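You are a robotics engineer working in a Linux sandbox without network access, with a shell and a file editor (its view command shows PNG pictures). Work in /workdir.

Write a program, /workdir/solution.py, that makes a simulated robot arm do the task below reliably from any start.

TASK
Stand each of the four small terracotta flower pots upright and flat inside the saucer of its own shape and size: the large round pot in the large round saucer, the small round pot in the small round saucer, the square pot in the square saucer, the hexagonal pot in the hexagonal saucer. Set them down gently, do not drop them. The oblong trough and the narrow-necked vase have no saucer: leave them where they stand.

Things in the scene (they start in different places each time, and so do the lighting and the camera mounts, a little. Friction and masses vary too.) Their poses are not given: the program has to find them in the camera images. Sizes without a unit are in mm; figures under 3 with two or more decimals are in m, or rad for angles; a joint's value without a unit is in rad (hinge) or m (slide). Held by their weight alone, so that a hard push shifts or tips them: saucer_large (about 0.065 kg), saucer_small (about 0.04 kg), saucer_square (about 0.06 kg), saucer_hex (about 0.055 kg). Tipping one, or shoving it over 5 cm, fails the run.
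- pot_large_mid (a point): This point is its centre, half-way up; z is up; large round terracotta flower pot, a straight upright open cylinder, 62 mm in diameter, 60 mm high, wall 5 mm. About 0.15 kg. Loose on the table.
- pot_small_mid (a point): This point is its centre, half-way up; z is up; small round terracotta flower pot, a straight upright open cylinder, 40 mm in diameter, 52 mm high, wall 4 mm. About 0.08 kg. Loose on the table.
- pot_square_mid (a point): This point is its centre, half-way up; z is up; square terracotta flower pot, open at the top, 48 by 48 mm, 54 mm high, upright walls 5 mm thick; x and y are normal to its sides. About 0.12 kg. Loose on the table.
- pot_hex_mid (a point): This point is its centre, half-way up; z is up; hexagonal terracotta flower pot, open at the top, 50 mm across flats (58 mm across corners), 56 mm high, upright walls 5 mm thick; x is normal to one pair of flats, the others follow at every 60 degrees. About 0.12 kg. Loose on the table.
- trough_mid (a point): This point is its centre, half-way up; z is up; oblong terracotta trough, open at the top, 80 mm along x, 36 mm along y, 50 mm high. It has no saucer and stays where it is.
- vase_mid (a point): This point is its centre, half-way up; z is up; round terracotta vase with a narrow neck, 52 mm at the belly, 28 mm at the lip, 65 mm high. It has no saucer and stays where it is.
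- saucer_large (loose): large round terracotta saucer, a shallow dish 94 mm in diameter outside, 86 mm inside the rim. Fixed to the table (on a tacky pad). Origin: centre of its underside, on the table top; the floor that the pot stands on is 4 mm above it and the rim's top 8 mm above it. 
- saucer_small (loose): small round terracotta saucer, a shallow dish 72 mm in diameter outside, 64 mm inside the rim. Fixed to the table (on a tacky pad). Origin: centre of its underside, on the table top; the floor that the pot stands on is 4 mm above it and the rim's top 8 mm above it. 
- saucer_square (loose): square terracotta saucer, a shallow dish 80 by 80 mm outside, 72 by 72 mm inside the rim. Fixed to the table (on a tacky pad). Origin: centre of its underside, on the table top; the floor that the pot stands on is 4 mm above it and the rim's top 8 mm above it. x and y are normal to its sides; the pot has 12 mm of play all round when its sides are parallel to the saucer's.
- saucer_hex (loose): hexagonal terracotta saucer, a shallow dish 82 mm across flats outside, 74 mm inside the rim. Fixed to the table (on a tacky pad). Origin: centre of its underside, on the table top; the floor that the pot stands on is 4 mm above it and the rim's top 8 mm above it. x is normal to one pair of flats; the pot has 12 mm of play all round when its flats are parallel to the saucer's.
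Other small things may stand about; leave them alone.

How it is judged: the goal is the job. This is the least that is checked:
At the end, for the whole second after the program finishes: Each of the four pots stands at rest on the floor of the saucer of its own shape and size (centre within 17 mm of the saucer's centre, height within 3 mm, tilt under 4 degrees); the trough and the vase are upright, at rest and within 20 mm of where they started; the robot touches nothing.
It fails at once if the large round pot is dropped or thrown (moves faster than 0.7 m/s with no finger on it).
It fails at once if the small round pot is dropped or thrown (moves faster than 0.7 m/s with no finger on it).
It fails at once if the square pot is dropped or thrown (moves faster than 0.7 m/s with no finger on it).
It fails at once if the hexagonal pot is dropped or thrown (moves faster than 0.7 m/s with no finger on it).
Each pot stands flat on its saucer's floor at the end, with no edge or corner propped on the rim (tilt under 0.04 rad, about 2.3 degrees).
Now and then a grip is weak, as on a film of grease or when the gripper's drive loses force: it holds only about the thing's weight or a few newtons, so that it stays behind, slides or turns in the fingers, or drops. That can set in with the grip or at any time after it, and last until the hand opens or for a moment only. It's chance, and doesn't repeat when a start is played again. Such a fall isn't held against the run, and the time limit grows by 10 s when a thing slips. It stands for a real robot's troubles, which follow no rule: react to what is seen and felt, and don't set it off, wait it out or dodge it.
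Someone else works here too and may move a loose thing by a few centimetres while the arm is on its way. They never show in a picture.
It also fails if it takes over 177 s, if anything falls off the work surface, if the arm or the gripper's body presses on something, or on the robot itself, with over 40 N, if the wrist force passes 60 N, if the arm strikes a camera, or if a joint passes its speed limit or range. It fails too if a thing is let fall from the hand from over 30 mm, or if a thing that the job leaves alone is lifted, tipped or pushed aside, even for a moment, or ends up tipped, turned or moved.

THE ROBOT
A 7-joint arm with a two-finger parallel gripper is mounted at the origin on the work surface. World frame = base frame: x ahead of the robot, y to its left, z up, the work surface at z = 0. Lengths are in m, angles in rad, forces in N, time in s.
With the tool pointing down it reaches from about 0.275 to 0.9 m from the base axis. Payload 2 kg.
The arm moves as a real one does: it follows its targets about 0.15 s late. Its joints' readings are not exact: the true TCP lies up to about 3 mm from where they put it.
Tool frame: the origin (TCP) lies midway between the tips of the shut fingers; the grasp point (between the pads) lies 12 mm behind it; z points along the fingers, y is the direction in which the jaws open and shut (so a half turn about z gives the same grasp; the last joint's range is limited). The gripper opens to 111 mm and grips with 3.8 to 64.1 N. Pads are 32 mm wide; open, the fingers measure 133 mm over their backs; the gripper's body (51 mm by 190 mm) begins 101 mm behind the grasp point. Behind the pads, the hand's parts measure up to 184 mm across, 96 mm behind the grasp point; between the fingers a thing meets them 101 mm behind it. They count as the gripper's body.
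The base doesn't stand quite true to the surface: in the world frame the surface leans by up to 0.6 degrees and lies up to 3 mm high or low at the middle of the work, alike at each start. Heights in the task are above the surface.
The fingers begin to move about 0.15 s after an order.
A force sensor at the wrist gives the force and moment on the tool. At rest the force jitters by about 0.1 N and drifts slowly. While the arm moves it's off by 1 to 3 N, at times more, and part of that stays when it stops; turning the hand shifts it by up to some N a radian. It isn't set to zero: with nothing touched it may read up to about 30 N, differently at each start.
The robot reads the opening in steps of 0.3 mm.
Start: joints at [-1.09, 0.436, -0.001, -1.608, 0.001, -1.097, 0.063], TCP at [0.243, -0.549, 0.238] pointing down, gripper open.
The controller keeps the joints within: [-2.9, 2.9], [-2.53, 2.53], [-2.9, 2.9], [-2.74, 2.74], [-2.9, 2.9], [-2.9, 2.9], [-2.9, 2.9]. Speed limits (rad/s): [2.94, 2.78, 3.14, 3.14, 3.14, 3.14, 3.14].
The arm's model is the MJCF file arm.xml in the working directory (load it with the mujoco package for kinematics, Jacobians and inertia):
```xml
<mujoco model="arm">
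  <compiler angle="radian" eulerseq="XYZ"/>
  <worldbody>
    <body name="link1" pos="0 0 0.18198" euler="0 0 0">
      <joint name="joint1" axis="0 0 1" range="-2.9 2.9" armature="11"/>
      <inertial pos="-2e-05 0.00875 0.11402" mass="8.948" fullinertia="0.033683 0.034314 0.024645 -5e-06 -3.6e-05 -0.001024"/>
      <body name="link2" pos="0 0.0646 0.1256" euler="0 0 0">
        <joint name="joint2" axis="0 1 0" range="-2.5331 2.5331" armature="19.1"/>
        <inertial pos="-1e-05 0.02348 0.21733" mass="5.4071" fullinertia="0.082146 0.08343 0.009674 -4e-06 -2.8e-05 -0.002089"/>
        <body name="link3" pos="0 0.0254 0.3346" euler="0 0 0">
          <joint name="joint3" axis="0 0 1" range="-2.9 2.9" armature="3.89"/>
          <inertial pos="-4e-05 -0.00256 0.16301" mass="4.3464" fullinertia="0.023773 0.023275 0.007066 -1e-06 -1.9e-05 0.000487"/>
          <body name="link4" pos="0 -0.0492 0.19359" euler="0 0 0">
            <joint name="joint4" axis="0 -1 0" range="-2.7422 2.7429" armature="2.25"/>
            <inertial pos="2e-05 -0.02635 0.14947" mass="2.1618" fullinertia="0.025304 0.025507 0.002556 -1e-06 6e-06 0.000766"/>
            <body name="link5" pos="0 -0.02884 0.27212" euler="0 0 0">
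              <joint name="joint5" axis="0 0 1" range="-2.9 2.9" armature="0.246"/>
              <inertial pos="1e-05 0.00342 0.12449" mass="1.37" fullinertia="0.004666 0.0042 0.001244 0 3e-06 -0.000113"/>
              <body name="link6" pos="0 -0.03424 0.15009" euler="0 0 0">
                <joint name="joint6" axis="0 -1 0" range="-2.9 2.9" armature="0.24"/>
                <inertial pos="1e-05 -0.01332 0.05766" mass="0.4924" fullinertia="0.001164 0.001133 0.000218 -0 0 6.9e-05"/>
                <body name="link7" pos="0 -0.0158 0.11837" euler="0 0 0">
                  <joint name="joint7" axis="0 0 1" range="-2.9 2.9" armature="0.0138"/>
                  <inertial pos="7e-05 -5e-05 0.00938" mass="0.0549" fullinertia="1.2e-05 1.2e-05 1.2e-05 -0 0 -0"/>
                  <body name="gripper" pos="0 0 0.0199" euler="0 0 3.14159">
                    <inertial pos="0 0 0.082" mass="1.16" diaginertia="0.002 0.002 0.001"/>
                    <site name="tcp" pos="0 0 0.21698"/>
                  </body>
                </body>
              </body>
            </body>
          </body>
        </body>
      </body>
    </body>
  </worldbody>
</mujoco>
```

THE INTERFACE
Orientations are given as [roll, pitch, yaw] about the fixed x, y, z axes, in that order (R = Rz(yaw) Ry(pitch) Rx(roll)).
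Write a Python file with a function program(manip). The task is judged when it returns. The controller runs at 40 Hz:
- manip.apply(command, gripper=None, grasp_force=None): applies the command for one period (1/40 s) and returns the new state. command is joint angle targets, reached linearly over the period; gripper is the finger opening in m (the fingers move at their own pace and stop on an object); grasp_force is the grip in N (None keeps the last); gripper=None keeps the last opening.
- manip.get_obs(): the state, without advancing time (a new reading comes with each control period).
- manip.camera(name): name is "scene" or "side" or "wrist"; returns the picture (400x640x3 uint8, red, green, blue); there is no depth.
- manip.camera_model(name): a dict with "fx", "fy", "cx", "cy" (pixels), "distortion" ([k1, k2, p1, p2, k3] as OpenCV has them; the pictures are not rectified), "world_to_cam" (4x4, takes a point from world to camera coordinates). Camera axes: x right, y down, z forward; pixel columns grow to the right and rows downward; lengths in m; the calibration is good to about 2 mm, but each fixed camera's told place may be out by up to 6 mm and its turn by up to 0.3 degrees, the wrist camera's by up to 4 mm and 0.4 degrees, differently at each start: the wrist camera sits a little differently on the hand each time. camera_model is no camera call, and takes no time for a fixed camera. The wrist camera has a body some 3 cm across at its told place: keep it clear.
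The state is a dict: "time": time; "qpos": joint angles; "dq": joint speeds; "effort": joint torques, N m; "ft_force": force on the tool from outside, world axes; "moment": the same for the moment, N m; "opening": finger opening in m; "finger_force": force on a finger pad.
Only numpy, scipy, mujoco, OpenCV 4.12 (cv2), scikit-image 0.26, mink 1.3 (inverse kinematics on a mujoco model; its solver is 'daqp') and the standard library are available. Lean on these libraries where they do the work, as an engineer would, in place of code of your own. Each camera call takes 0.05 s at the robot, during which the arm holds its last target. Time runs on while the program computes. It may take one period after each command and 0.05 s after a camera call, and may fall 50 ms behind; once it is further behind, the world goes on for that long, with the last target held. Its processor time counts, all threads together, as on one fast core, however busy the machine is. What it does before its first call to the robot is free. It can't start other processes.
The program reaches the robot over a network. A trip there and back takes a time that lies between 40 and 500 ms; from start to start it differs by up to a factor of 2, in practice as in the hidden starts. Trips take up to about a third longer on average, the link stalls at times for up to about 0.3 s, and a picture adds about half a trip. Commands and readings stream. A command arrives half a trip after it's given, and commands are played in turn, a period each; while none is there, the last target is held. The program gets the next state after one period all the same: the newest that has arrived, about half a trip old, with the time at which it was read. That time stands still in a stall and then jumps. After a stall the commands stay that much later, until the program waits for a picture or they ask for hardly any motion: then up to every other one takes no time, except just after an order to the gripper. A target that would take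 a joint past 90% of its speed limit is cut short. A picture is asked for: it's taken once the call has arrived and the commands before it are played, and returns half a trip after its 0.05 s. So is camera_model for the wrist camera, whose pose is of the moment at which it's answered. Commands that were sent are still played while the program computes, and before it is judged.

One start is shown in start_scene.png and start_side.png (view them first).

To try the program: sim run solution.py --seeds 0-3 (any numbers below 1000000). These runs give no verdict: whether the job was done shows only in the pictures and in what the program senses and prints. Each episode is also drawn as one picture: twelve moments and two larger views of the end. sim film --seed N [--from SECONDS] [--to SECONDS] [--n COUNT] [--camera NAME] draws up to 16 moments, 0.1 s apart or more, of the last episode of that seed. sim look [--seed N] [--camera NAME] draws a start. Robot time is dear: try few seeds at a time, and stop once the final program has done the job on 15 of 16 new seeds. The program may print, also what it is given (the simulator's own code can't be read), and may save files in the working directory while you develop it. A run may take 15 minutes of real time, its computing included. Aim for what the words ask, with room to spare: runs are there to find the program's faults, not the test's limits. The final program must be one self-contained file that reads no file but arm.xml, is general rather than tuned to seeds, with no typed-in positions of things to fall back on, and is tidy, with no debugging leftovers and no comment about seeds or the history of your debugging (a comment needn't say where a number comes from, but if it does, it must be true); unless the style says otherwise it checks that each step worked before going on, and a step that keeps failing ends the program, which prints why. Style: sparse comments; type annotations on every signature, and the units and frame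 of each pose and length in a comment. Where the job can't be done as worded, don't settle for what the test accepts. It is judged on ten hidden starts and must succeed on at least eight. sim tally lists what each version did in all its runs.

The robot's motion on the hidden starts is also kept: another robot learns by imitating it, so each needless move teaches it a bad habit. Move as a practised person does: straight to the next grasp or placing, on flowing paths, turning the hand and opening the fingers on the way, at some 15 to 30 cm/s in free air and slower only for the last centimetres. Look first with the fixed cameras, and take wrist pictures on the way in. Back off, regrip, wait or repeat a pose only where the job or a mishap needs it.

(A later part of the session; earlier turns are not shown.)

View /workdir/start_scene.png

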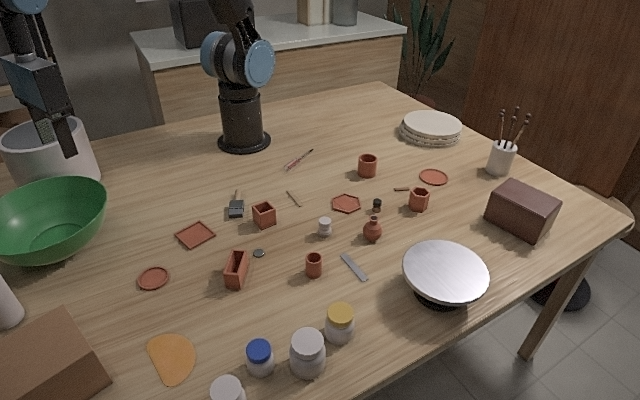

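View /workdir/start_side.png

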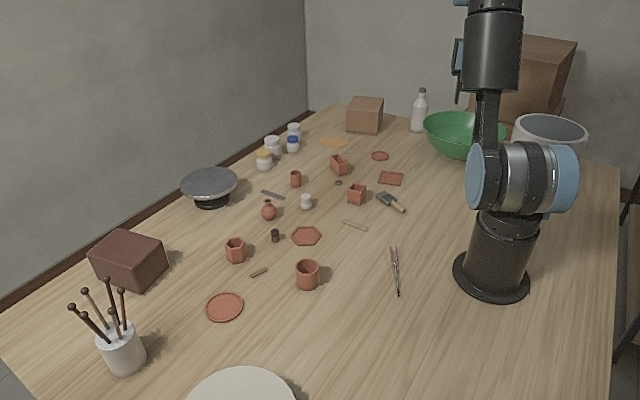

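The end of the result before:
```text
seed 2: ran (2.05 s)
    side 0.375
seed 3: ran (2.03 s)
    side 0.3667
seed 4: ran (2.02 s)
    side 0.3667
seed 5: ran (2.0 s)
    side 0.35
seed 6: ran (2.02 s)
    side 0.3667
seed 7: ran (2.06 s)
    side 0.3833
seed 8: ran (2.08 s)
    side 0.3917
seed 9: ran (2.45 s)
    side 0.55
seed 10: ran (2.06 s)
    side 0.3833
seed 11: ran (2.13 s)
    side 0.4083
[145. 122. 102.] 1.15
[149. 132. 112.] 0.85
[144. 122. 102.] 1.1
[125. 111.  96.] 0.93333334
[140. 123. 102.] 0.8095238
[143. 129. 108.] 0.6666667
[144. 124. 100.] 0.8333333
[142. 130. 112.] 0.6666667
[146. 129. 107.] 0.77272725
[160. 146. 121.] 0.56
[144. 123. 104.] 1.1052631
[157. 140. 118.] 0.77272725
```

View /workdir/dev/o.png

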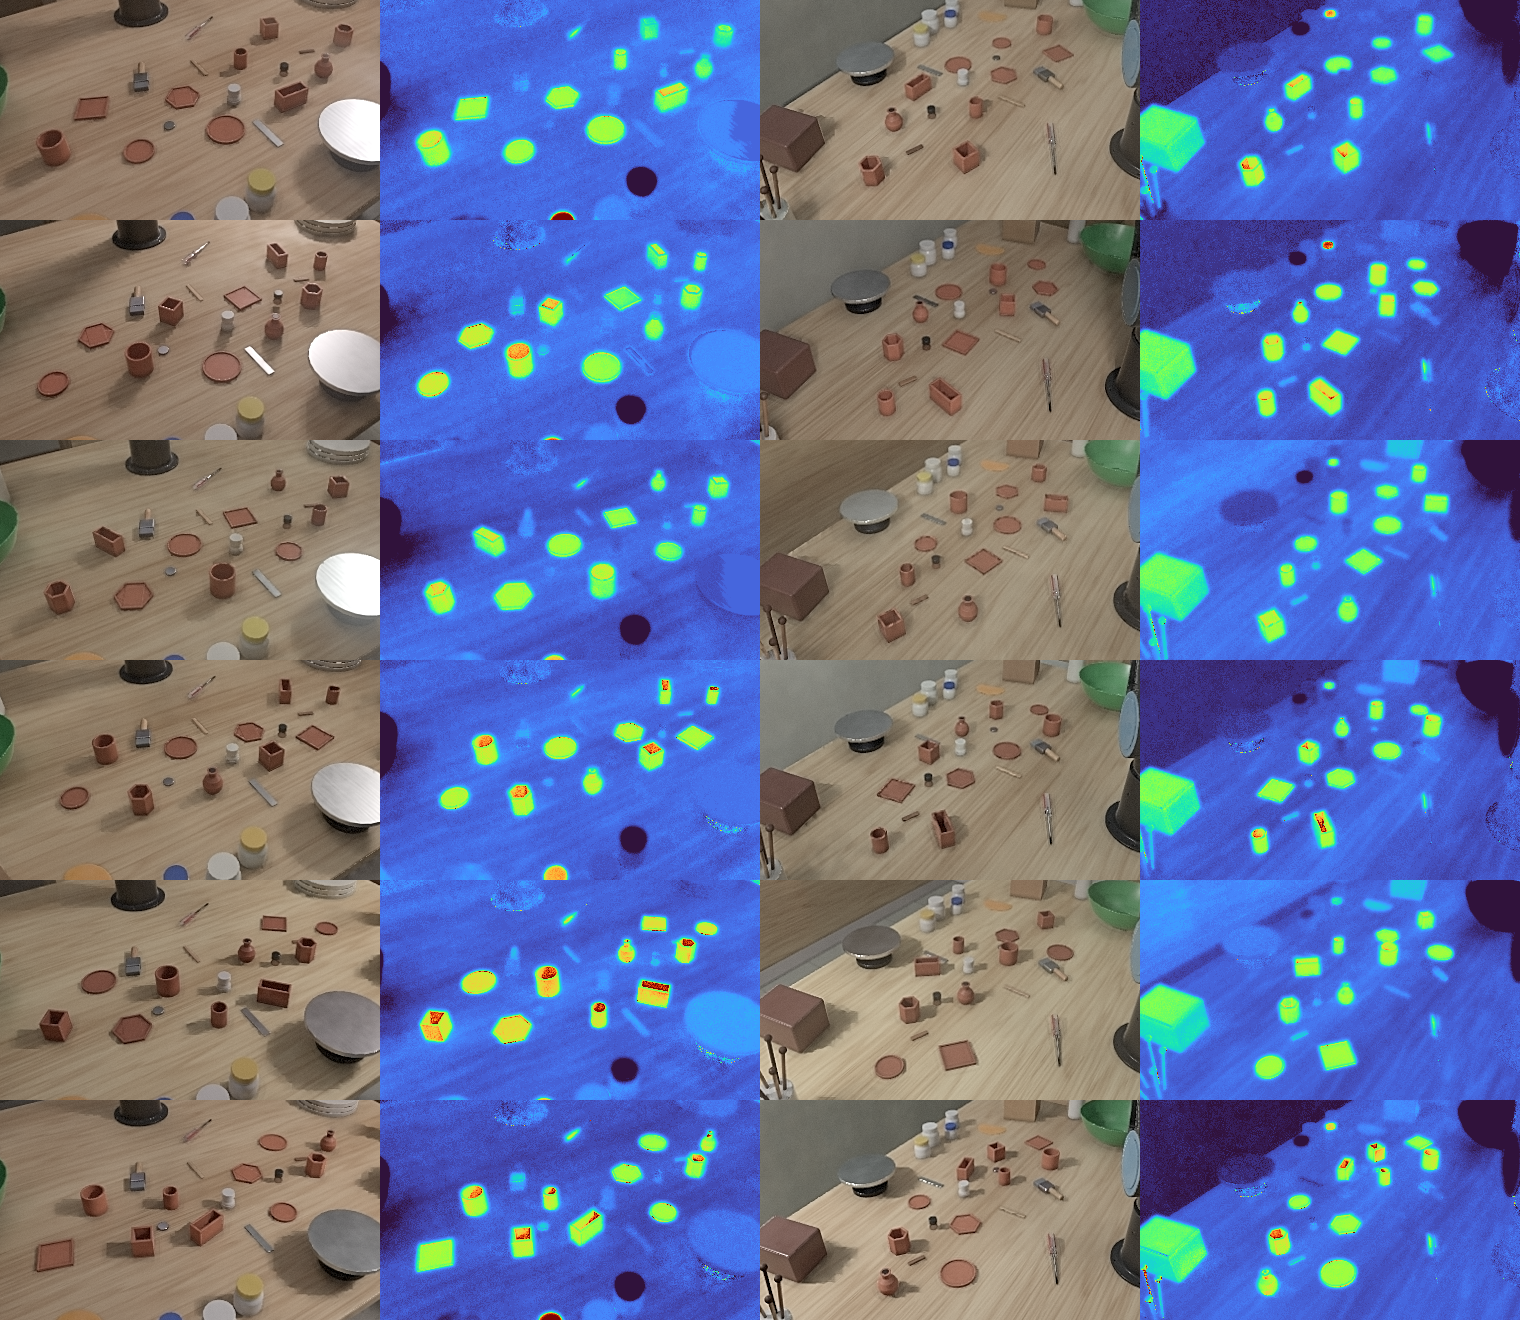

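```bash
cd /workdir; cat > dev/vis.py <<'E'
"""Stand four flower pots in their saucers.

Lengths are in m, angles in rad, forces in N and times in s. Points and poses (4x4) are in the
world frame unless a comment says otherwise. A thing's pose is that of the centre of its underside.
"""
from __future__ import annotations

import itertools
from dataclasses import dataclass
from typing import Any, Callable

import cv2
import mink
import mujoco
import numpy as np
from scipy import ndimage, optimize
from scipy.spatial.transform import Rotation, Slerp
from skimage.feature import peak_local_max

Array = np.ndarray
UP = np.array([0.0, 0.0, 1.0])


@dataclass(frozen=True, eq=False)
class Shape:
    name: str
    sides: int  # order of the symmetry about z, 0 if round
    width: float  # m, across flats
    height: float  # m
    wall: float  # m
    corners: Array  # m, own frame: their convex hull is the thing's


def ring(sides: int, width: float, z: float) -> Array:
    """Corners (m, own frame) of a regular polygon, `width` across flats, at height z."""
    count = sides or 32
    angles = (np.arange(count) + 0.5) * 2 * np.pi / count
    radius = width / 2 / np.cos(np.pi / count)
    return np.column_stack([radius * np.cos(angles), radius * np.sin(angles), np.full(count, z)])


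def prism(name: str, sides: int, width: float, height: float, wall: float) -> Shape:
    return Shape(name, sides, width, height, wall, np.vstack([ring(sides, width, z) for z in (0, height)]))


SAUCER_OF = {
    prism("large pot", 0, 0.062, 0.060, 0.005): prism("large saucer", 0, 0.094, 0.008, 0.004),
    prism("small pot", 0, 0.040, 0.052, 0.004): prism("small saucer", 0, 0.072, 0.008, 0.004),
    prism("square pot", 4, 0.048, 0.054, 0.005): prism("square saucer", 4, 0.080, 0.008, 0.004),
    prism("hexagonal pot", 6, 0.050, 0.056, 0.005): prism("hexagonal saucer", 6, 0.082, 0.008, 0.004),
}
TROUGH = Shape("trough", 2, 0.080, 0.050, 0.005,
               np.array(list(itertools.product((-0.04, 0.04), (-0.018, 0.018), (0, 0.05)))))
VASE = Shape("vase", 0, 0.052, 0.065, 0.004, np.vstack(
    [ring(0, w, z) for w, z in ((0.03, 0), (0.047, 0.012), (0.052, 0.024), (0.047, 0.036), (0.028, 0.065))]))
SHAPES = [*SAUCER_OF, *SAUCER_OF.values(), TROUGH, VASE]


def pose_at(point: Array, yaw: float = 0.0) -> Array:
    c, s = np.cos(yaw), np.sin(yaw)
    return np.array([[c, -s, 0, point[0]], [s, c, 0, point[1]], [0, 0, 1, point[2]], [0, 0, 0, 1]])


def yaw_of(pose: Array) -> float:
    return float(np.arctan2(pose[1, 0], pose[0, 0]))


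def transform(pose: Array, points: Array) -> Array:
    return points @ pose[:3, :3].T + pose[:3, 3]


def yaws_of(shape: Shape) -> Array:
    return np.arange(0, 2 * np.pi / shape.sides - 1e-6, np.pi / 24) if shape.sides else np.zeros(1)


def sample(image: Array, pixels: Array) -> Array:
    """Bilinear lookup at (..., 2) pixel positions."""
    grid = pixels.reshape(-1, pixels.shape[-2], 2).astype(np.float32)
    values = cv2.remap(image, grid, None, cv2.INTER_LINEAR, borderMode=cv2.BORDER_REPLICATE)
    return values.reshape(pixels.shape[:-1] + image.shape[2:])


class View:
    def __init__(self, picture: Array, model: dict[str, Any], world_to_cam: Array) -> None:
        self.matrix = np.array([[model["fx"], 0, model["cx"]], [0, model["fy"], model["cy"]], [0, 0, 1]])
        self.world_to_cam = world_to_cam
        self.eye = np.linalg.inv(world_to_cam)[:3, 3]
        self.rgb = cv2.undistort(picture, self.matrix, np.asarray(model["distortion"])).astype(np.float32)
        red, green, blue = cv2.split(self.rgb)
        wood = (red > green) & (green - blue > 8) & (red - green < 1.6 * (green - blue))
        ratio = np.median((red - green)[wood][::7] / (green - blue)[wood][::7]) if wood.any() else 1.0
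        self.redness = cv2.GaussianBlur((red - green - ratio * np.abs(green - blue)) / (red + 15), (0, 0), 0.6)
        level = 0.5 * np.clip(cv2.dilate(cv2.blur(self.redness, (3, 3)), np.ones((7, 7))), 0.14, 0.32)
        mask = (cv2.resize(self.redness - level, None, fx=2, fy=2) > 0).astype(np.uint8)
        fine = cv2.distanceTransform(1 - mask, cv2.DIST_L2, 5) - cv2.distanceTransform(mask, cv2.DIST_L2, 5)
        distance = cv2.resize(fine + mask - 0.5, None, fx=0.5, fy=0.5, interpolation=cv2.INTER_AREA) / 2
        self.field = cv2.merge([distance, cv2.Sobel(distance, -1, 1, 0) / 8, cv2.Sobel(distance, -1, 0, 1) / 8])

    def project(self, points: Array) -> Array:
        rays = transform(self.world_to_cam, points) @ self.matrix.T
        return rays[..., :2] / np.maximum(rays[..., 2:], 1e-3)

    def outline(self, shape: Shape, pose: Array, count: int = 64) -> Array:
        hull = cv2.convexHull(self.project(transform(pose, shape.corners)).astype(np.float32))[:, 0]
        loop = np.append(hull, hull[:1], axis=0) @ [1, 1j]
        along = np.append(0, np.cumsum(np.abs(np.diff(loop))))
        points = np.interp(np.arange(count) * along[-1] / count, along, loop)
        return np.column_stack([points.real, points.imag])

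    def match(self, shape: Shape, poses: list[Array]) -> tuple[Array, Array]:
        outlines = np.array([self.outline(shape, pose) for pose in poses])
        tangents = np.roll(outlines, -1, 1) - np.roll(outlines, 1, 1)
        normals = tangents[..., ::-1] * [1, -1] / np.linalg.norm(tangents, axis=-1, keepdims=True)
        jacobian = np.concatenate([normals, np.ones_like(normals[..., :1])], -1)
        shift = np.zeros((len(poses), 1, 3))
        for scale in (8, 5, 3, 2, 1.5, 1, 1):
            field = sample(self.field, outlines + shift[..., :2] + shift[..., 2:] * normals)
            facing = (field[..., 1:] * normals).sum(-1) > 0.3
            weighted = (jacobian * (facing / (1 + (field[..., 0] / scale) ** 2))[..., None]).transpose(0, 2, 1)
            stiff = np.array([0.1, 0.1, 20 * scale ** 2])
            pull = weighted @ field[..., :1] + (shift * stiff * [0, 0, 1]).transpose(0, 2, 1)
            shift -= np.linalg.solve(weighted @ jacobian + np.diag(stiff), pull).transpose(0, 2, 1)
        error = field[..., 0] ** 2 + 0.3 * shift[..., 2] ** 2
        cost = np.where(facing, error / (error + 1), 1).mean(1)
        return cost, shift[:, 0]

    def slide(self, point: Array, shift: Array) -> Array:
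        ray = self.world_to_cam[:3, :3].T @ np.linalg.solve(self.matrix, [*(self.project(point) + shift), 1])
        return self.eye + ray * (point[2] - self.eye[2]) / ray[2] - point


CELL = 0.004
GRID = np.stack(np.meshgrid(np.arange(0.1, 0.95, CELL), np.arange(-0.75, 0.75, CELL), [0.0], indexing="ij"), -1)[:, :, 0]


def survey(views):
    depth = -np.max([sample(v.field, v.project(GRID + 0.006 * UP))[..., 0] for v in views], 0)
    reach = np.linalg.norm(GRID, axis=-1)
    room = ndimage.distance_transform_edt((depth > -0.5) & (reach > 0.25) & (reach < 0.92)) * CELL
    sites = [GRID[i, j] for i, j in peak_local_max(ndimage.gaussian_filter(room, 1.5), min_distance=10, threshold_abs=0.006)]
    costs = np.zeros((len(SHAPES), len(sites))); found = {}; info={}
    for (i, shape), (j, site) in itertools.product(enumerate(SHAPES), enumerate(sites)):
        yaws = yaws_of(shape)
        fits = [v.match(shape, [pose_at(site, y) for y in yaws]) for v in views]
        total = np.mean([c for c, _ in fits], 0)
        k = total.argmin()
        moves = np.array([v.slide(site + shape.height / 2 * UP, s[k,:2]) for v, (_, s) in zip(views, fits)])
        costs[i, j] = total[k] + 10 * max(0, np.linalg.norm(moves[0] - moves[1]) - 0.03)
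        found[i, j] = pose_at(site + moves.mean(0), yaws[k]); info[i,j]=(moves,[s[k,2] for _,s in fits],site)
    r, c = optimize.linear_sum_assignment(costs)
    return r,c,costs,found,info
E
cat > dev/c.py <<'E'
import pickle,glob,time,sys
from vis import *
cv2.setNumThreads(1)
np.set_printoptions(precision=3,suppress=True,linewidth=200)
for f in sorted(glob.glob('dev/data/p*.pkl')):
    d=pickle.load(open(f,'rb'));t=time.process_time()
    V=[View(*d[c],d[c][1]['world_to_cam']) for c in ('scene','side')];t1=time.process_time()
    r,c,C,F,I=survey(V);print(f,C.shape,round(t1-t,2),round(time.process_time()-t1,2))
    for i,j in zip(r,c):
        C2=C.copy();C2[i,j]=9;a,b=optimize.linear_sum_assignment(C2)
        print(f'  {SHAPES[i].name:17s} c={C[i,j]:.2f} next={C2[:,j].min():.2f} margin={C2[a,b].sum()-C[r,c].sum():.2f}',F[i,j][:2,3],(I[i,j][0][0]-I[i,j][0][1])[:2],np.round(I[i,j][1],1))
E
python dev/c.py
```

```text
dev/data/p70167325.pkl (10, 11) 0.07 0.24
  large pot         c=0.12 next=0.25 margin=0.56 [ 0.515 -0.444] [-0.01   0.001] [-0.4 -0.2]
  small pot         c=0.09 next=0.33 margin=0.47 [0.47 0.11] [-0.004  0.   ] [-0.4 -0.2]
  square pot        c=0.18 next=0.31 margin=0.23 [0.384 0.286] [-0.004  0.001] [-0.5 -0.1]
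  hexagonal pot     c=0.18 next=0.28 margin=0.23 [0.553 0.449] [-0.001  0.001] [-0.5 -0.4]
  large saucer      c=0.12 next=0.29 margin=0.39 [ 0.666 -0.074] [-0.008  0.001] [-0.3 -0.3]
  small saucer      c=0.05 next=0.60 margin=0.66 [ 0.61  -0.278] [-0.009  0.001] [-0.3 -0.2]
  square saucer     c=0.10 next=0.33 margin=0.61 [ 0.402 -0.32 ] [-0.012  0.003] [-0. -0.]
  hexagonal saucer  c=0.03 next=0.25 margin=0.39 [ 0.5   -0.101] [-0.008  0.001] [-0.  0.]
  trough            c=0.12 next=0.69 margin=0.73 [0.681 0.119] [-0.002 -0.003] [-0.4 -0.4]
  vase              c=0.15 next=0.38 margin=0.47 [0.638 0.278] [ 0.006 -0.01 ] [-0.3 -0.3]
dev/data/p70541747.pkl (10, 11) 0.06 0.24
  large pot         c=0.09 next=0.23 margin=0.58 [ 0.626 -0.255] [ 0.006 -0.009] [-0.3 -0.4]
  small pot         c=0.12 next=0.40 margin=0.48 [0.513 0.448] [ 0.007 -0.005] [-0.4 -0.4]
  square pot        c=0.10 next=0.30 margin=0.34 [ 0.675 -0.105] [ 0.006 -0.007] [-0.2 -0.3]
  hexagonal pot     c=0.16 next=0.29 margin=0.34 [0.429 0.308] [ 0.005 -0.004] [-0.4 -0.5]
  large saucer      c=0.07 next=0.18 margin=0.37 [ 0.391 -0.302] [ 0.002 -0.006] [-0.3 -0.4]
  small saucer      c=0.07 next=0.60 margin=0.66 [0.697 0.088] [ 0.007 -0.006] [-0.2 -0.5]
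  square saucer     c=0.06 next=0.34 margin=0.64 [ 0.485 -0.088] [ 0.004 -0.006] [ 0.  -0.1]
  hexagonal saucer  c=0.07 next=0.33 margin=0.37 [0.495 0.103] [ 0.005 -0.005] [-0.1 -0.4]
  trough            c=0.09 next=0.59 margin=0.53 [ 0.516 -0.402] [ 0.004 -0.009] [-0.2 -0.3]
  vase              c=0.20 next=0.40 margin=0.48 [0.619 0.307] [ 0.014 -0.013] [-0.4 -0.6]
dev/data/p70788606.pkl (10, 11) 0.05 0.23
  large pot         c=0.13 next=0.30 margin=0.50 [ 0.601 -0.254] [-0.001  0.002] [-0.6  0. ]
  small pot         c=0.09 next=0.34 margin=0.45 [0.509 0.414] [-0.001 -0.004] [-0.5 -0.2]
  square pot        c=0.12 next=0.28 margin=0.33 [ 0.478 -0.109] [-0.002  0.002] [-0.4  0.1]
  hexagonal pot     c=0.08 next=0.26 margin=0.33 [0.634 0.258] [-0.001 -0.002] [-0.4 -0.2]
  large saucer      c=0.02 next=0.30 margin=0.50 [ 0.701 -0.089] [-0.002  0.003] [-0.1 -0.1]
  small saucer      c=0.03 next=0.53 margin=0.67 [ 0.539 -0.452] [-0.003  0.006] [-0.2 -0. ]
  square saucer     c=0.10 next=0.35 margin=0.61 [0.509 0.107] [-0.002  0.   ] [0.1 0.1]
  hexagonal saucer  c=0.04 next=0.26 margin=0.50 [ 0.434 -0.311] [-0.002  0.004] [-0.1 -0. ]
  trough            c=0.14 next=0.62 margin=0.54 [0.407 0.316] [ 0.    -0.004] [-0.3 -0. ]
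  vase              c=0.17 next=0.37 margin=0.45 [0.679 0.087] [ 0.006 -0.006] [-0.5 -0.2]
dev/data/p70895545.pkl (10, 12) 0.05 0.25
  large pot         c=0.11 next=0.20 margin=0.43 [ 0.494 -0.091] [-0.005 -0.004] [-0.5 -0.5]
  small pot         c=0.11 next=0.37 margin=0.43 [ 0.681 -0.067] [ 0.002 -0.007] [-0.5 -0.5]
  square pot        c=0.14 next=0.19 margin=0.15 [0.673 0.09 ] [ 0.002 -0.003] [-0.3 -0.3]
  hexagonal pot     c=0.16 next=0.26 margin=0.15 [0.617 0.306] [0.002 0.002] [-0.4 -0.5]
  large saucer      c=0.04 next=0.22 margin=0.46 [ 0.399 -0.272] [-0.009 -0.006] [-0.2 -0.2]
  small saucer      c=0.06 next=0.58 margin=0.62 [0.49  0.106] [-0.005 -0.   ] [-0.2 -0.4]
  square saucer     c=0.10 next=0.32 margin=0.48 [ 0.497 -0.442] [-0.006 -0.012] [-0.  -0.3]
  hexagonal saucer  c=0.05 next=0.33 margin=0.46 [ 0.632 -0.294] [-0.001 -0.011] [ 0.  -0.2]
  trough            c=0.14 next=0.58 margin=0.45 [0.382 0.316] [-0.006  0.005] [-0.3 -0.3]
  vase              c=0.19 next=0.37 margin=0.43 [0.541 0.437] [ 0.005 -0.002] [-0.5 -0.4]
dev/data/p72054202.pkl (10, 10) 0.05 0.22
  large pot         c=0.12 next=0.22 margin=0.50 [ 0.697 -0.106] [0.012 0.004] [-0.5 -0.4]
  small pot         c=0.11 next=0.35 margin=0.43 [0.608 0.269] [ 0.016 -0.003] [-0.4 -0.2]
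  square pot        c=0.14 next=0.31 margin=0.33 [0.524 0.424] [ 0.02  -0.006] [-0.5 -0.1]
  hexagonal pot     c=0.07 next=0.23 margin=0.33 [ 0.555 -0.453] [0.008 0.013] [-0.3 -0.1]
  large saucer      c=0.03 next=0.24 margin=0.43 [ 0.505 -0.114] [0.011 0.007] [-0.2 -0.1]
  small saucer      c=0.04 next=0.59 margin=0.97 [0.67  0.113] [0.013 0.001] [-0.2 -0.2]
  square saucer     c=0.10 next=0.34 margin=0.60 [0.475 0.083] [0.014 0.003] [-0.1 -0.1]
  hexagonal saucer  c=0.07 next=0.28 margin=0.43 [ 0.611 -0.299] [0.009 0.009] [-0. -0.]
  trough            c=0.12 next=0.55 margin=0.88 [ 0.412 -0.292] [0.011 0.011] [-0.3 -0.1]
  vase              c=0.17 next=0.36 margin=0.43 [0.399 0.281] [ 0.024 -0.008] [-0.6 -0.3]
dev/data/p72193947.pkl (10, 11) 0.05 0.22
  large pot         c=0.15 next=0.24 margin=0.47 [ 0.624 -0.262] [-0.006 -0.005] [-0.6 -0.3]
  small pot         c=0.18 next=0.39 margin=0.39 [0.556 0.443] [-0.006 -0.005] [-0.6 -0.5]
  square pot        c=0.17 next=0.28 margin=0.23 [ 0.478 -0.12 ] [-0.008 -0.007] [-0.3 -0.3]
  hexagonal pot     c=0.11 next=0.22 margin=0.23 [ 0.528 -0.422] [-0.007 -0.004] [-0.4 -0.3]
  large saucer      c=0.06 next=0.23 margin=0.40 [ 0.684 -0.078] [-0.009 -0.004] [-0.3 -0.2]
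  small saucer      c=0.06 next=0.57 margin=0.63 [ 0.415 -0.287] [-0.01  -0.003] [-0.4 -0.2]
  square saucer     c=0.05 next=0.35 margin=0.65 [0.489 0.131] [-0.009 -0.004] [-0.1 -0.1]
  hexagonal saucer  c=0.06 next=0.29 margin=0.40 [0.615 0.29 ] [-0.008 -0.003] [-0.1 -0. ]
  trough            c=0.33 next=0.45 margin=0.39 [0.421 0.319] [-0.007 -0.006] [-0.5 -0.6]
  vase              c=0.17 next=0.35 margin=0.39 [0.666 0.091] [-0.002 -0.011] [-0.5 -0.4]
dev/data/p72402265.pkl (10, 11) 0.04 0.17
  large pot         c=0.13 next=0.23 margin=0.50 [ 0.402 -0.289] [-0.     0.008] [-0.5 -0.2]
  small pot         c=0.23 next=0.45 margin=0.36 [0.521 0.434] [ 0.004 -0.007] [-0.7 -0.6]
  square pot        c=0.17 next=0.42 margin=0.45 [0.657 0.079] [ 0.001 -0.001] [-0.6 -0.4]
  hexagonal pot     c=0.16 next=0.32 margin=0.45 [ 0.624 -0.276] [-0.002  0.009] [-0.5 -0.3]
  large saucer      c=0.03 next=0.22 margin=0.46 [ 0.473 -0.099] [-0.001  0.005] [-0.2 -0.1]
  small saucer      c=0.06 next=0.57 margin=0.63 [ 0.507 -0.411] [-0.003  0.012] [-0.3 -0.1]
  square saucer     c=0.11 next=0.37 margin=0.59 [0.637 0.255] [ 0.    -0.003] [-0.1 -0.1]
  hexagonal saucer  c=0.05 next=0.31 margin=0.46 [0.516 0.106] [0. 0.] [-0.2 -0.1]
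  trough            c=0.33 next=0.54 margin=0.30 [0.42  0.316] [ 0.007 -0.006] [-0.6 -0.2]
  vase              c=0.15 next=0.34 margin=0.41 [ 0.658 -0.1  ] [ 0.004 -0.002] [-0.3 -0.3]
dev/data/p73152691.pkl (10, 11) 0.04 0.22
  large pot         c=0.11 next=0.19 margin=0.53 [ 0.403 -0.283] [-0.009 -0.008] [-0.5 -0.4]
  small pot         c=0.17 next=0.42 margin=0.43 [0.547 0.455] [-0.003  0.   ] [-0.5 -0.7]
  square pot        c=0.12 next=0.40 margin=0.48 [0.691 0.101] [-0.001 -0.004] [-0.5 -0.4]
  hexagonal pot     c=0.10 next=0.30 margin=0.48 [0.487 0.11 ] [-0.005 -0.003] [-0.3 -0.4]
  large saucer      c=0.04 next=0.22 margin=0.52 [ 0.48  -0.114] [-0.007 -0.006] [-0.2 -0.3]
  small saucer      c=0.06 next=0.59 margin=0.63 [ 0.674 -0.095] [-0.003 -0.007] [-0.4 -0.4]
  square saucer     c=0.08 next=0.35 margin=0.63 [0.424 0.306] [-0.007  0.   ] [-0.1 -0.2]
  hexagonal saucer  c=0.07 next=0.40 margin=0.52 [0.635 0.284] [-0.002 -0.001] [-0.2 -0.3]
  trough            c=0.14 next=0.56 margin=0.50 [ 0.614 -0.256] [-0.005 -0.009] [-0.2 -0.4]
  vase              c=0.16 next=0.35 margin=0.44 [ 0.535 -0.398] [-0.001 -0.017] [-0.2 -0.4]
dev/data/p73615749.pkl (10, 11) 0.04 0.23
  large pot         c=0.21 next=0.27 margin=0.47 [ 0.512 -0.115] [-0.001 -0.015] [-0.5 -0.2]
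  small pot         c=0.19 next=0.40 margin=0.41 [ 0.68  -0.062] [ 0.004 -0.018] [-0.6 -0.5]
  square pot        c=0.12 next=0.37 margin=0.39 [ 0.516 -0.4  ] [ 0.    -0.022] [-0.3 -0.3]
  hexagonal pot     c=0.15 next=0.29 margin=0.39 [0.593 0.283] [ 0.002 -0.011] [-0.4 -0.5]
  large saucer      c=0.08 next=0.18 margin=0.37 [ 0.388 -0.263] [-0.004 -0.017] [-0.3 -0.5]
  small saucer      c=0.08 next=0.61 margin=0.63 [0.515 0.447] [ 0.001 -0.006] [-0.2 -0.4]
  square saucer     c=0.12 next=0.34 margin=0.55 [0.403 0.319] [-0.003 -0.007] [-0.1 -0.4]
  hexagonal saucer  c=0.15 next=0.41 margin=0.37 [ 0.593 -0.247] [ 0.002 -0.021] [-0.1 -0.2]
  trough            c=0.18 next=0.27 margin=0.47 [0.688 0.094] [ 0.003 -0.015] [-0.4 -0.5]
  vase              c=0.18 next=0.37 margin=0.41 [0.51  0.136] [ 0.007 -0.019] [-0.4 -0.3]
dev/data/p74920242.pkl (10, 11) 0.05 0.19
  large pot         c=0.23 next=0.21 margin=0.40 [ 0.66  -0.077] [-0.012 -0.002] [-0.7 -0.6]
  small pot         c=0.16 next=0.39 margin=0.44 [0.54  0.426] [-0.009 -0.008] [-0.6 -0.4]
  square pot        c=0.21 next=0.34 margin=0.28 [ 0.634 -0.29 ] [-0.012 -0.002] [-0.6 -0.4]
  hexagonal pot     c=0.15 next=0.30 margin=0.28 [0.659 0.092] [-0.01  -0.005] [-0.6 -0.4]
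  large saucer      c=0.09 next=0.23 margin=0.41 [0.389 0.313] [-0.011 -0.004] [-0.4 -0.4]
  small saucer      c=0.08 next=0.59 margin=0.61 [0.647 0.28 ] [-0.01  -0.005] [-0.4 -0.4]
  square saucer     c=0.10 next=0.34 margin=0.59 [0.488 0.106] [-0.012 -0.003] [-0.  -0.1]
  hexagonal saucer  c=0.07 next=0.34 margin=0.41 [ 0.419 -0.316] [-0.014  0.   ] [-0.3 -0.3]
  trough            c=0.13 next=0.56 margin=0.52 [ 0.515 -0.126] [-0.01  -0.003] [-0.4 -0.3]
  vase              c=0.12 next=0.35 margin=0.46 [ 0.557 -0.444] [-0.008 -0.005] [-0.2 -0.3]
dev/data/p75553309.pkl (10, 11) 0.04 0.21
  large pot         c=0.18 next=0.23 margin=0.40 [ 0.424 -0.306] [-0.004 -0.004] [-0.4 -0.4]
  small pot         c=0.17 next=0.32 margin=0.38 [ 0.512 -0.129] [ 0.    -0.006] [-0.3 -0.3]
  square pot        c=0.21 next=0.32 margin=0.23 [ 0.619 -0.253] [-0.001 -0.007] [-0.4 -0.4]
  hexagonal pot     c=0.20 next=0.32 margin=0.23 [0.599 0.301] [ 0.002 -0.008] [-0.5 -0.3]
  large saucer      c=0.03 next=0.26 margin=0.42 [0.408 0.293] [-0.001 -0.004] [-0.1 -0.2]
  small saucer      c=0.04 next=0.59 margin=0.67 [0.69 0.11] [-0.001 -0.004] [-0.2 -0.3]
  square saucer     c=0.11 next=0.36 margin=0.59 [ 0.532 -0.441] [-0.003 -0.006] [0.2 0.1]
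  hexagonal saucer  c=0.06 next=0.25 margin=0.42 [0.502 0.123] [-0.001 -0.004] [0.1 0.1]
  trough            c=0.18 next=0.56 margin=0.46 [ 0.651 -0.1  ] [ 0.002 -0.007] [-0.3 -0.3]
  vase              c=0.21 next=0.45 margin=0.38 [0.525 0.426] [ 0.008 -0.013] [-0.4 -0.1]
dev/data/p76186912.pkl (10, 14) 0.04 0.24
  large pot         c=0.14 next=0.22 margin=0.50 [0.517 0.116] [ 0.01  -0.006] [-0.3 -0.6]
  small pot         c=0.13 next=0.35 margin=0.39 [ 0.544 -0.439] [ 0.008 -0.002] [-0.3 -0.4]
  square pot        c=0.17 next=0.39 margin=0.32 [0.416 0.31 ] [ 0.009 -0.005] [-0.4 -0.6]
  hexagonal pot     c=0.16 next=0.26 margin=0.32 [0.674 0.117] [ 0.01  -0.006] [-0.3 -0.6]
  large saucer      c=0.08 next=0.26 margin=0.45 [ 0.665 -0.099] [ 0.007 -0.002] [-0.2 -0.4]
  small saucer      c=0.05 next=0.62 margin=0.46 [0.511 0.423] [ 0.008 -0.004] [-0.3 -0.2]
  square saucer     c=0.08 next=0.34 margin=0.52 [0.624 0.252] [ 0.009 -0.005] [ 0.  -0.1]
  hexagonal saucer  c=0.07 next=0.34 margin=0.45 [ 0.614 -0.262] [ 0.008 -0.003] [-0.2 -0.1]
  trough            c=0.23 next=0.47 margin=0.41 [ 0.478 -0.081] [ 0.008 -0.006] [ 0.  -0.5]
  vase              c=0.19 next=0.36 margin=0.39 [ 0.389 -0.293] [ 0.013 -0.007] [-0.4 -0.5]
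```

```bash
cd /workdir; cat > dev/d.py <<'E'
import pickle,glob,time,sys
from vis import *
rows=[]
def foreign(v):
    rgb=cv2.blur(v.rgb,(3,3))+8
    tint=np.log(rgb[...,:2]/rgb[...,1:])
    table=GRID[(GRID[...,0]>.3)&(GRID[...,0]<.75)&(abs(GRID[...,1])<.5)][::7]
    px=v.project(table)
    w=np.median(sample(tint,px),0); g=np.median(sample(rgb,px)[:,1])
    e=np.linalg.norm(tint-w,axis=-1)
    return ((e>0.55*np.linalg.norm(w))|(rgb[...,1]<.4*g)).astype('f')
for f in sorted(glob.glob('dev/data/p*.pkl'))[::3]:
    d=pickle.load(open(f,'rb'))
    V=[View(*d[c],d[c][1]['world_to_cam']) for c in ('scene','side')]
    M=[foreign(v) for v in V];H=np.zeros(GRID.shape[:2]);t=time.process_time()
    for z in np.arange(.01,.16,.01):
        o=np.min([sample(m,v.project(GRID+z*UP)) for m,v in zip(M,V)],0)>.5
        H[o]=z
    print(time.process_time()-t)
    h=cv2.resize(cv2.applyColorMap((H/.15*255).astype('u1'),cv2.COLORMAP_TURBO)[...,::-1],(706,400),interpolation=0)
    rows.append(np.hstack([(v.rgb*(.4+.9*m[...,None])).clip(0,255).astype('u1') for m,v in zip(M,V)]+[h]))
cv2.imwrite('dev/o.png',np.vstack(rows)[...,::-1])
E
python dev/d.py
```

View /workdir/dev/o.png

```text
0.10552379500000009
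0.125042938
0.1274272489999999
0.12426895199999999
```

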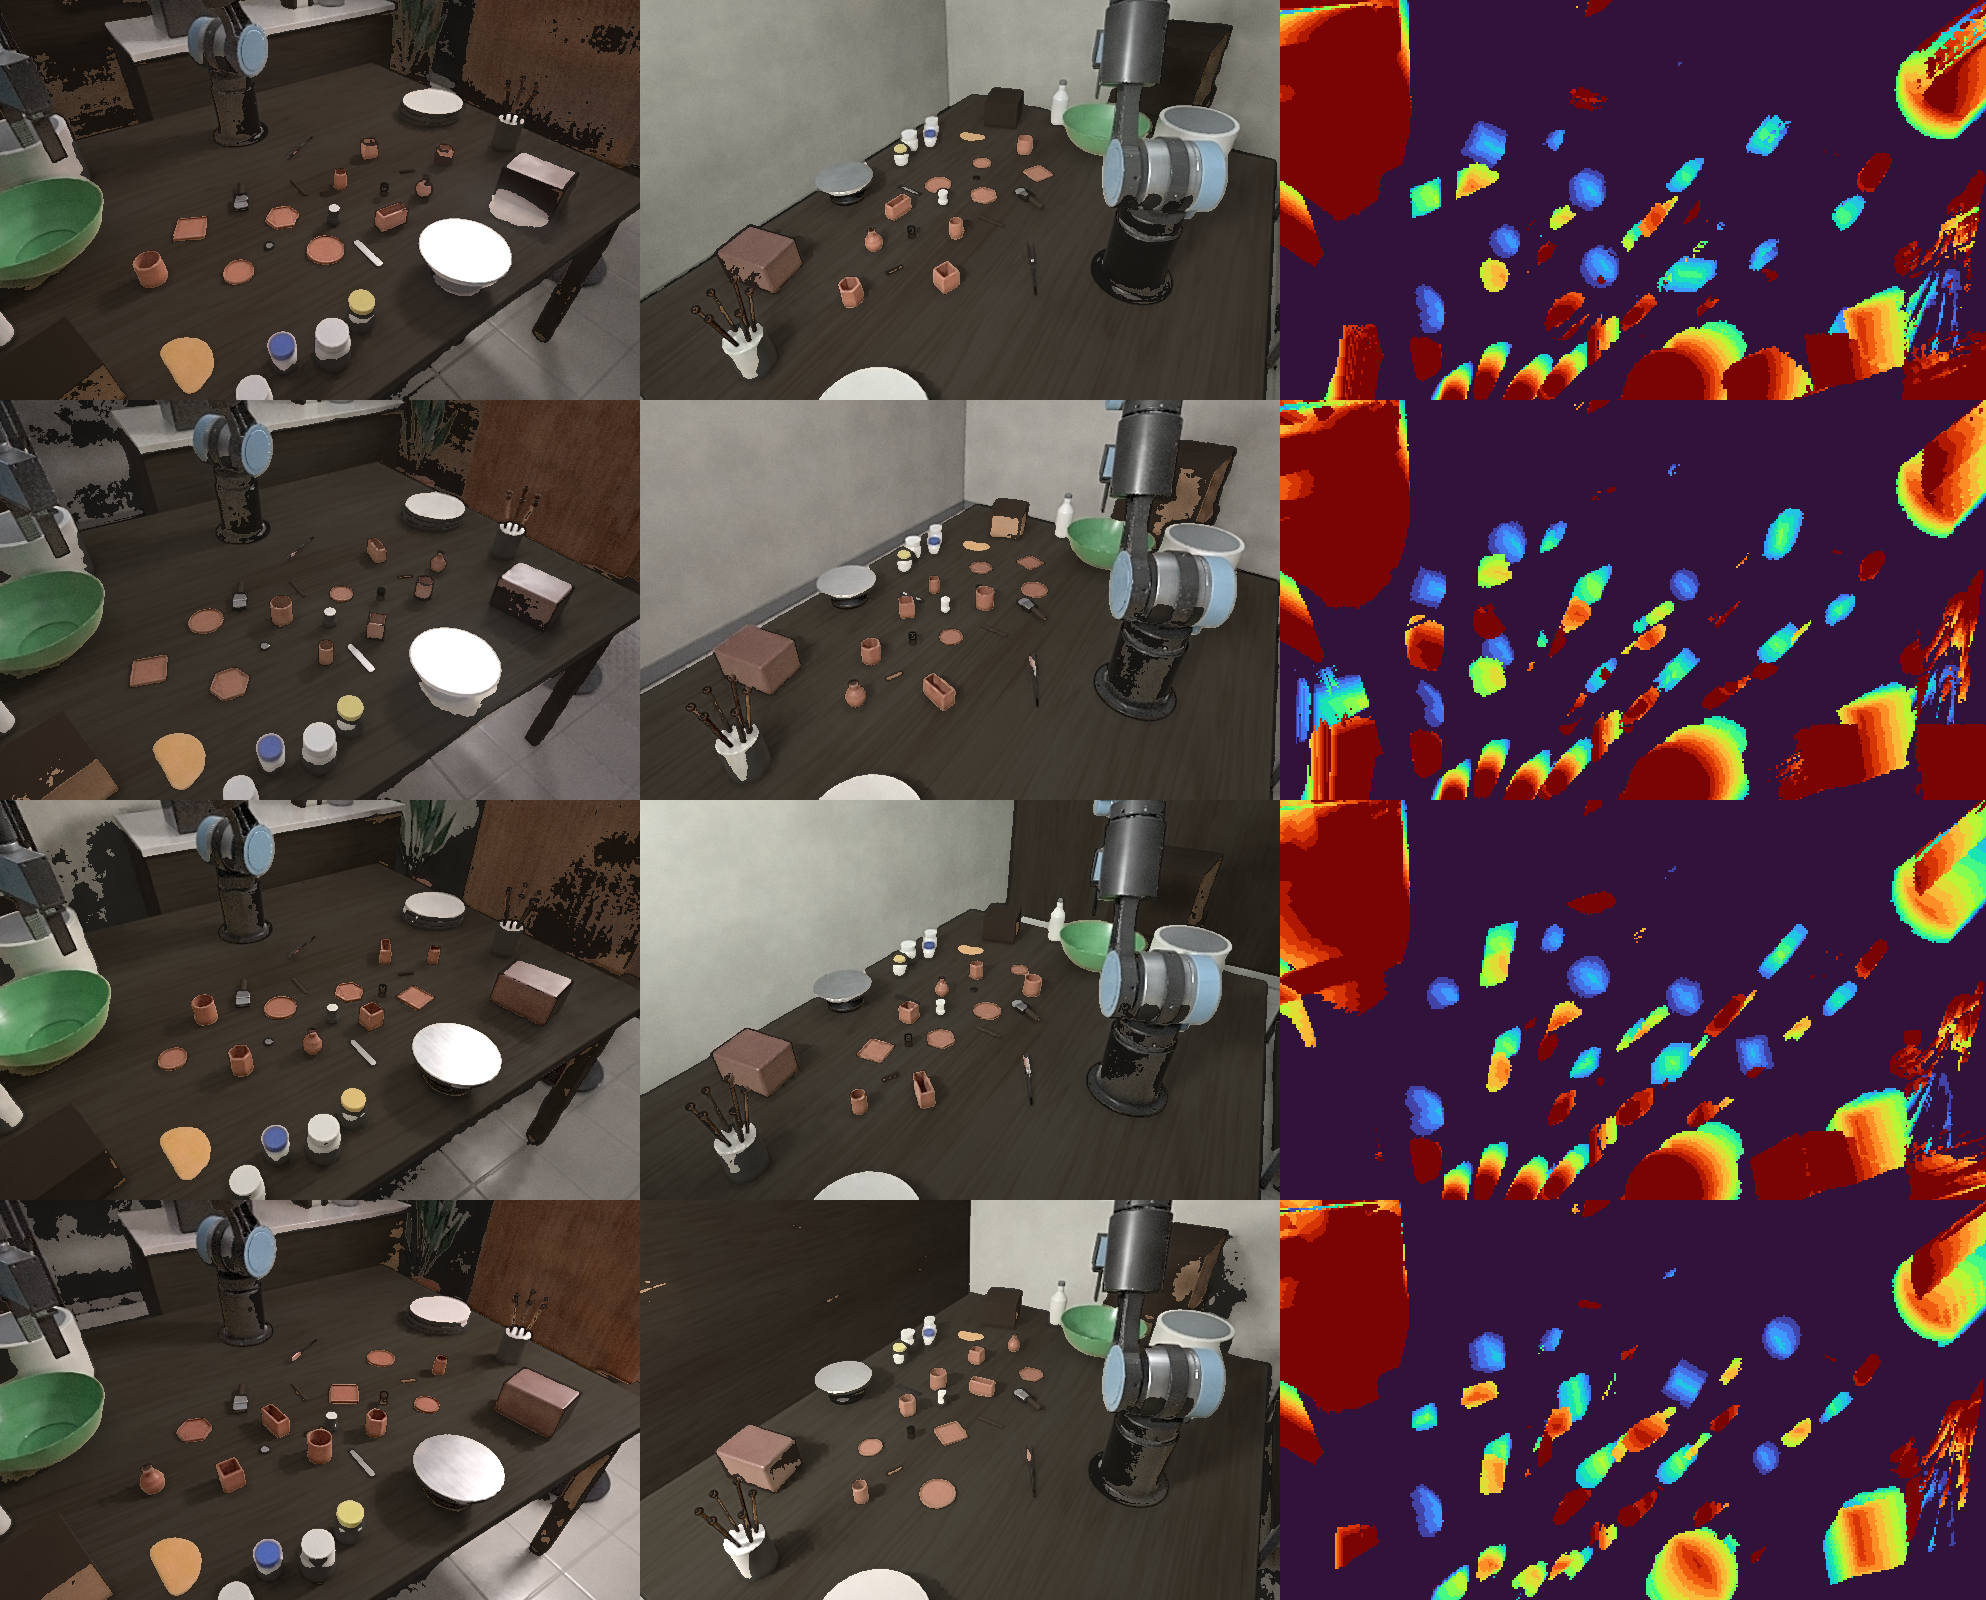

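```bash
cd /workdir; cat > dev/mot.py <<'E'

PERIOD = 1 / 40
DOWN = np.diag([1.0, -1.0, -1.0, 1.0])
class Arm:
    def __init__(self, manip):
        self.manip = manip
        model = mujoco.MjModel.from_xml_path("arm.xml")
        self.command, self.probe = mink.Configuration(model), mink.Configuration(model)
        self.reach = mink.FrameTask("tcp", "site", 1.0, 0.5)
        self.posture = mink.PostureTask(model, [0, 0, 0.02, 0, 0, 0, 0])
        self.posture.set_target(np.zeros(7))
        self.limits=[mink.ConfigurationLimit(model, min_distance_from_limits=0.05)]
        self.state = manip.get_obs()
        self.command.update(self.state["qpos"])
        self.target = self.pose()
        self.wrist=manip.camera_model("wrist")
        self.tool_to_cam=self.wrist["world_to_cam"]@self.target
    def pose(self):
        self.probe.update(self.state["qpos"])
        return self.probe.get_transform_frame_to_world("tcp", "site").as_matrix()
    def step(self, pose, opening=None, force=None):
        self.reach.set_target(mink.SE3.from_matrix(pose))
        for _ in range(2):
            self.command.integrate_inplace(mink.solve_ik(self.command, [self.reach, self.posture], PERIOD, "daqp", 1e-6, limits=self.limits), PERIOD)
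        self.target = pose
        self.state = self.manip.apply(self.command.q, opening, force)
    def move(self, legs, goal, opening=None, stop=None):
        pts=np.array([self.target[:3,3]]+[p for p,_ in legs])
        t=np.append(0,np.cumsum(np.linalg.norm(np.diff(pts,axis=0),axis=1)/[v for _,v in legs]+1e-3))
        R=Rotation.from_matrix([self.target[:3,:3],goal[:3,:3]])
        t*=max(1,(R[0].inv()*R[1]).magnitude()/1.3/t[-1])
        w=np.hanning(24);w/=w.sum()
        ts=np.arange(-22,t[-1]/PERIOD+23)*PERIOD
        X=np.column_stack([np.convolve(np.interp(ts,t,c),w,'valid') for c in [*pts.T,t/t[-1]]])
        for x,r in zip(X,Slerp([0,1],R)(X[:,3].clip(0,1)).as_matrix()):
            P=pose_at(x);P[:3,:3]=r
            self.step(P,opening);opening=None
            if stop and stop(): return True
    def look(self):
        im=self.manip.camera("wrist");self.state=self.manip.get_obs()
        return View(im,self.wrist,self.tool_to_cam@np.linalg.inv(self.pose()))
def find(v,shape,pose):
    p=pose[:3,3]
    for _ in range(3):
        ys=yaws_of(shape);c,s=v.match(shape,[pose_at(p,y) for y in ys]);k=c.argmin();p=p+v.slide(p+shape.height/2*UP,s[k,:2])
    print(shape.name,c[k],p-pose[:3,3],ys[k]-yaw_of(pose),s[k,2])
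    return pose_at(p,ys[k])
def near(y,ref,n):
    return ref if not n else ref+(y-ref+np.pi/n)%(2*np.pi/n)-np.pi/n
def program(manip):
    cv2.setNumThreads(1);np.set_printoptions(precision=4,suppress=True)
    arm=Arm(manip)
    V=[View(manip.camera(c),manip.camera_model(c),manip.camera_model(c)['world_to_cam']) for c in ('scene','side')]
    r,c,C,F,I=survey(V);W={SHAPES[i]:F[i,j] for i,j in zip(r,c)}
    for pot,sau in SAUCER_OF.items():
        p=W[pot][:3,3];y=near(yaw_of(W[pot]),np.arctan2(p[1],p[0]),pot.sides)
        h=arm.target[:3,3].copy();h[2]=max(h[2],.12)
        arm.move([(h,.2),(p+h[2]*UP,.25),(p+.1*UP,.2)],pose_at(p,y)@DOWN)
        W[pot]=find(arm.look(),pot,W[pot]);p=W[pot][:3,3];y=near(yaw_of(W[pot]),y,pot.sides)
        arm.move([(p+.085*UP,.1),(p+.022*UP,.1)],pose_at(p,y)@DOWN,pot.width+.03)
        for _ in range(45): arm.step(arm.target,0,20)
        s=W[sau][:3,3];y=near(yaw_of(W[sau]),np.arctan2(s[1],s[0]),pot.sides);G=pose_at(s,y)@DOWN
        arm.move([(p+.125*UP,.2),(s+.125*UP-.05*G[:3,0],.25)],G)
        W[sau]=find(arm.look(),sau,W[sau]);s=W[sau][:3,3];y=near(yaw_of(W[sau]),y,pot.sides);G=pose_at(s,y)@DOWN
        arm.move([(s+.08*UP,.15),(s+.04*UP,.1)],G)
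        arm.look()
        f0=arm.state['ft_force'][2]
        arm.move([(s+.012*UP,.012)],G,stop=lambda:arm.state['ft_force'][2]-f0>4)
        P=arm.pose();print('touch',P[2,3],arm.target[2,3],p,s)
        T=arm.target.copy();T[2,3]=P[2,3]
        for _ in range(10): arm.step(T)
        for _ in range(25): arm.step(T,.095)
        arm.look()
        arm.move([(s+.1*UP,.15)],G);arm.look()
    manip.camera('scene');manip.camera('side')
E
cat > dev/rec.py <<'E'

_program=program
def program(manip):
    import pickle,traceback
    L={'obs':[],'pics':[],'models':{}}
    class M:
        def apply(s,c,gripper=None,grasp_force=None):
            o=manip.apply(c,gripper,grasp_force);L['obs'].append(dict(o,cmd=np.array(c),g=gripper));return o
        def get_obs(s): return manip.get_obs()
        def camera(s,n):
            im=manip.camera(n);L['pics'].append((n,im,manip.get_obs()));return im
        def camera_model(s,n):
            m=manip.camera_model(n);L['models'].setdefault(n,(m,manip.get_obs()));return m
    try: _program(M())
    finally:
        k=int(abs(L['models']['scene'][0]['world_to_cam'][0,3])*1e7)%100000
        print('log',k);pickle.dump(L,open(f'/workdir/dev/data/r{k}.pkl','wb'))
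E
cat dev/vis.py dev/mot.py dev/rec.py > dev/v1.py; time sim run dev/v1.py --seeds 0-1
```

```text
seed 0: ran (60.97 s, 0.25 s of it while the program computed)
  peaks (forces smoothed over 0.04 s; joint_speed as a share of its limit): {'wrist_N': 39.08, 'joint_speed': 0.23}
  printed:
    large pot 0.17545741321959143 [ 0.005 -0.009  0.   ] 0.0 -0.5160736782143678
    large saucer 0.13270691888764807 [ 0.004 -0.006  0.   ] 0.0 0.08857205760745485
    touch 0.027098471774975957 0.023357132657432545 [ 0.4988 -0.0995  0.    ] [ 0.4026 -0.2778  0.    ]
    small pot 0.24518717120808875 [ 0.0058 -0.0101  0.    ] 0.0 -0.5456336696130694
    small saucer 0.06808855235939967 [ 0.0036 -0.011   0.    ] 0.0 -0.2770142213062864
    touch 0.028620806741762123 0.024856490075681862 [ 0.6869 -0.0769  0.    ] [0.4942 0.095  0.    ]
    square pot 0.15733359503438052 [ 0.0069 -0.0106  0.    ] 0.0 0.196602402385669
    square saucer 0.4777579362955542 [ 0.0048 -0.0065  0.    ] 0.0 0.4375358674293321
    touch 0.028517312981679782 0.024856490075681862 [0.6796 0.0796 0.    ] [ 0.5017 -0.4483  0.    ]
    hexagonal pot 0.25476185048265154 [ 0.0071 -0.0118  0.    ] 0.0 -0.29678410271056443
    hexagonal saucer 0.2557903425541168 [ 0.0039 -0.0102  0.    ] -1.1102230246251565e-16 0.5899166676610095
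    touch 0.02821145288876417 0.024556618592032 [0.6239 0.2943 0.    ] [ 0.636  -0.3041  0.    ]
    log 38514
seed 1: ran (57.68 s, 0.34 s of it while the program computed)
  peaks (forces smoothed over 0.04 s; joint_speed as a share of its limit): {'wrist_N': 24.14, 'joint_speed': 0.29}
  printed:
    large pot 0.08728554792887296 [-0.0032  0.0005  0.    ] 0.0 -0.22403174310382076
    large saucer 0.26778354247976177 [-0.0034  0.0002  0.    ] 0.0 0.20116231424661718
    touch 0.02657706990234504 0.023357132657432545 [0.5141 0.1166 0.    ] [ 0.6615 -0.0987  0.    ]
    small pot 0.15206809813234118 [-0.0028  0.0017  0.    ] 0.0 -0.06854709604102387
    small saucer 0.16303115832691095 [-0.0032 -0.0002  0.    ] 0.0 0.2689753946686614
    touch 0.0235513558332327 0.020358417820933842 [ 0.5406 -0.4364 -0.    ] [ 0.5082  0.4228 -0.    ]
    square pot 0.20429281553998851 [-0.0042 -0.0001  0.    ] 0.0 -0.09493153664127334
    square saucer 0.37086126306478884 [-0.0026 -0.0003  0.    ] 0.0 0.6679419988199987
    touch 0.025864453734549486 0.022457518206482948 [0.4119 0.3099 0.    ] [0.6212 0.252  0.    ]
    hexagonal pot 0.21533968844245124 [-0.0033  0.0005  0.    ] 0.916297857297023 -0.157042674508947
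    hexagonal saucer 0.48362580802163735 [-0.0038  0.001   0.    ] -0.13089969389957468 0.6509552792287293
    touch 0.027627584892622042 0.02425674710838214 [0.6709 0.1179 0.    ] [ 0.6102 -0.261   0.    ]
    log 32571
seed 0 drawn, picture: /workdir/pics/film_14_0.png
seed 1 drawn, picture: /workdir/pics/film_14_1.png
2 run

real	1m12.241s
user	0m0.035s
sys	0m0.004s
```

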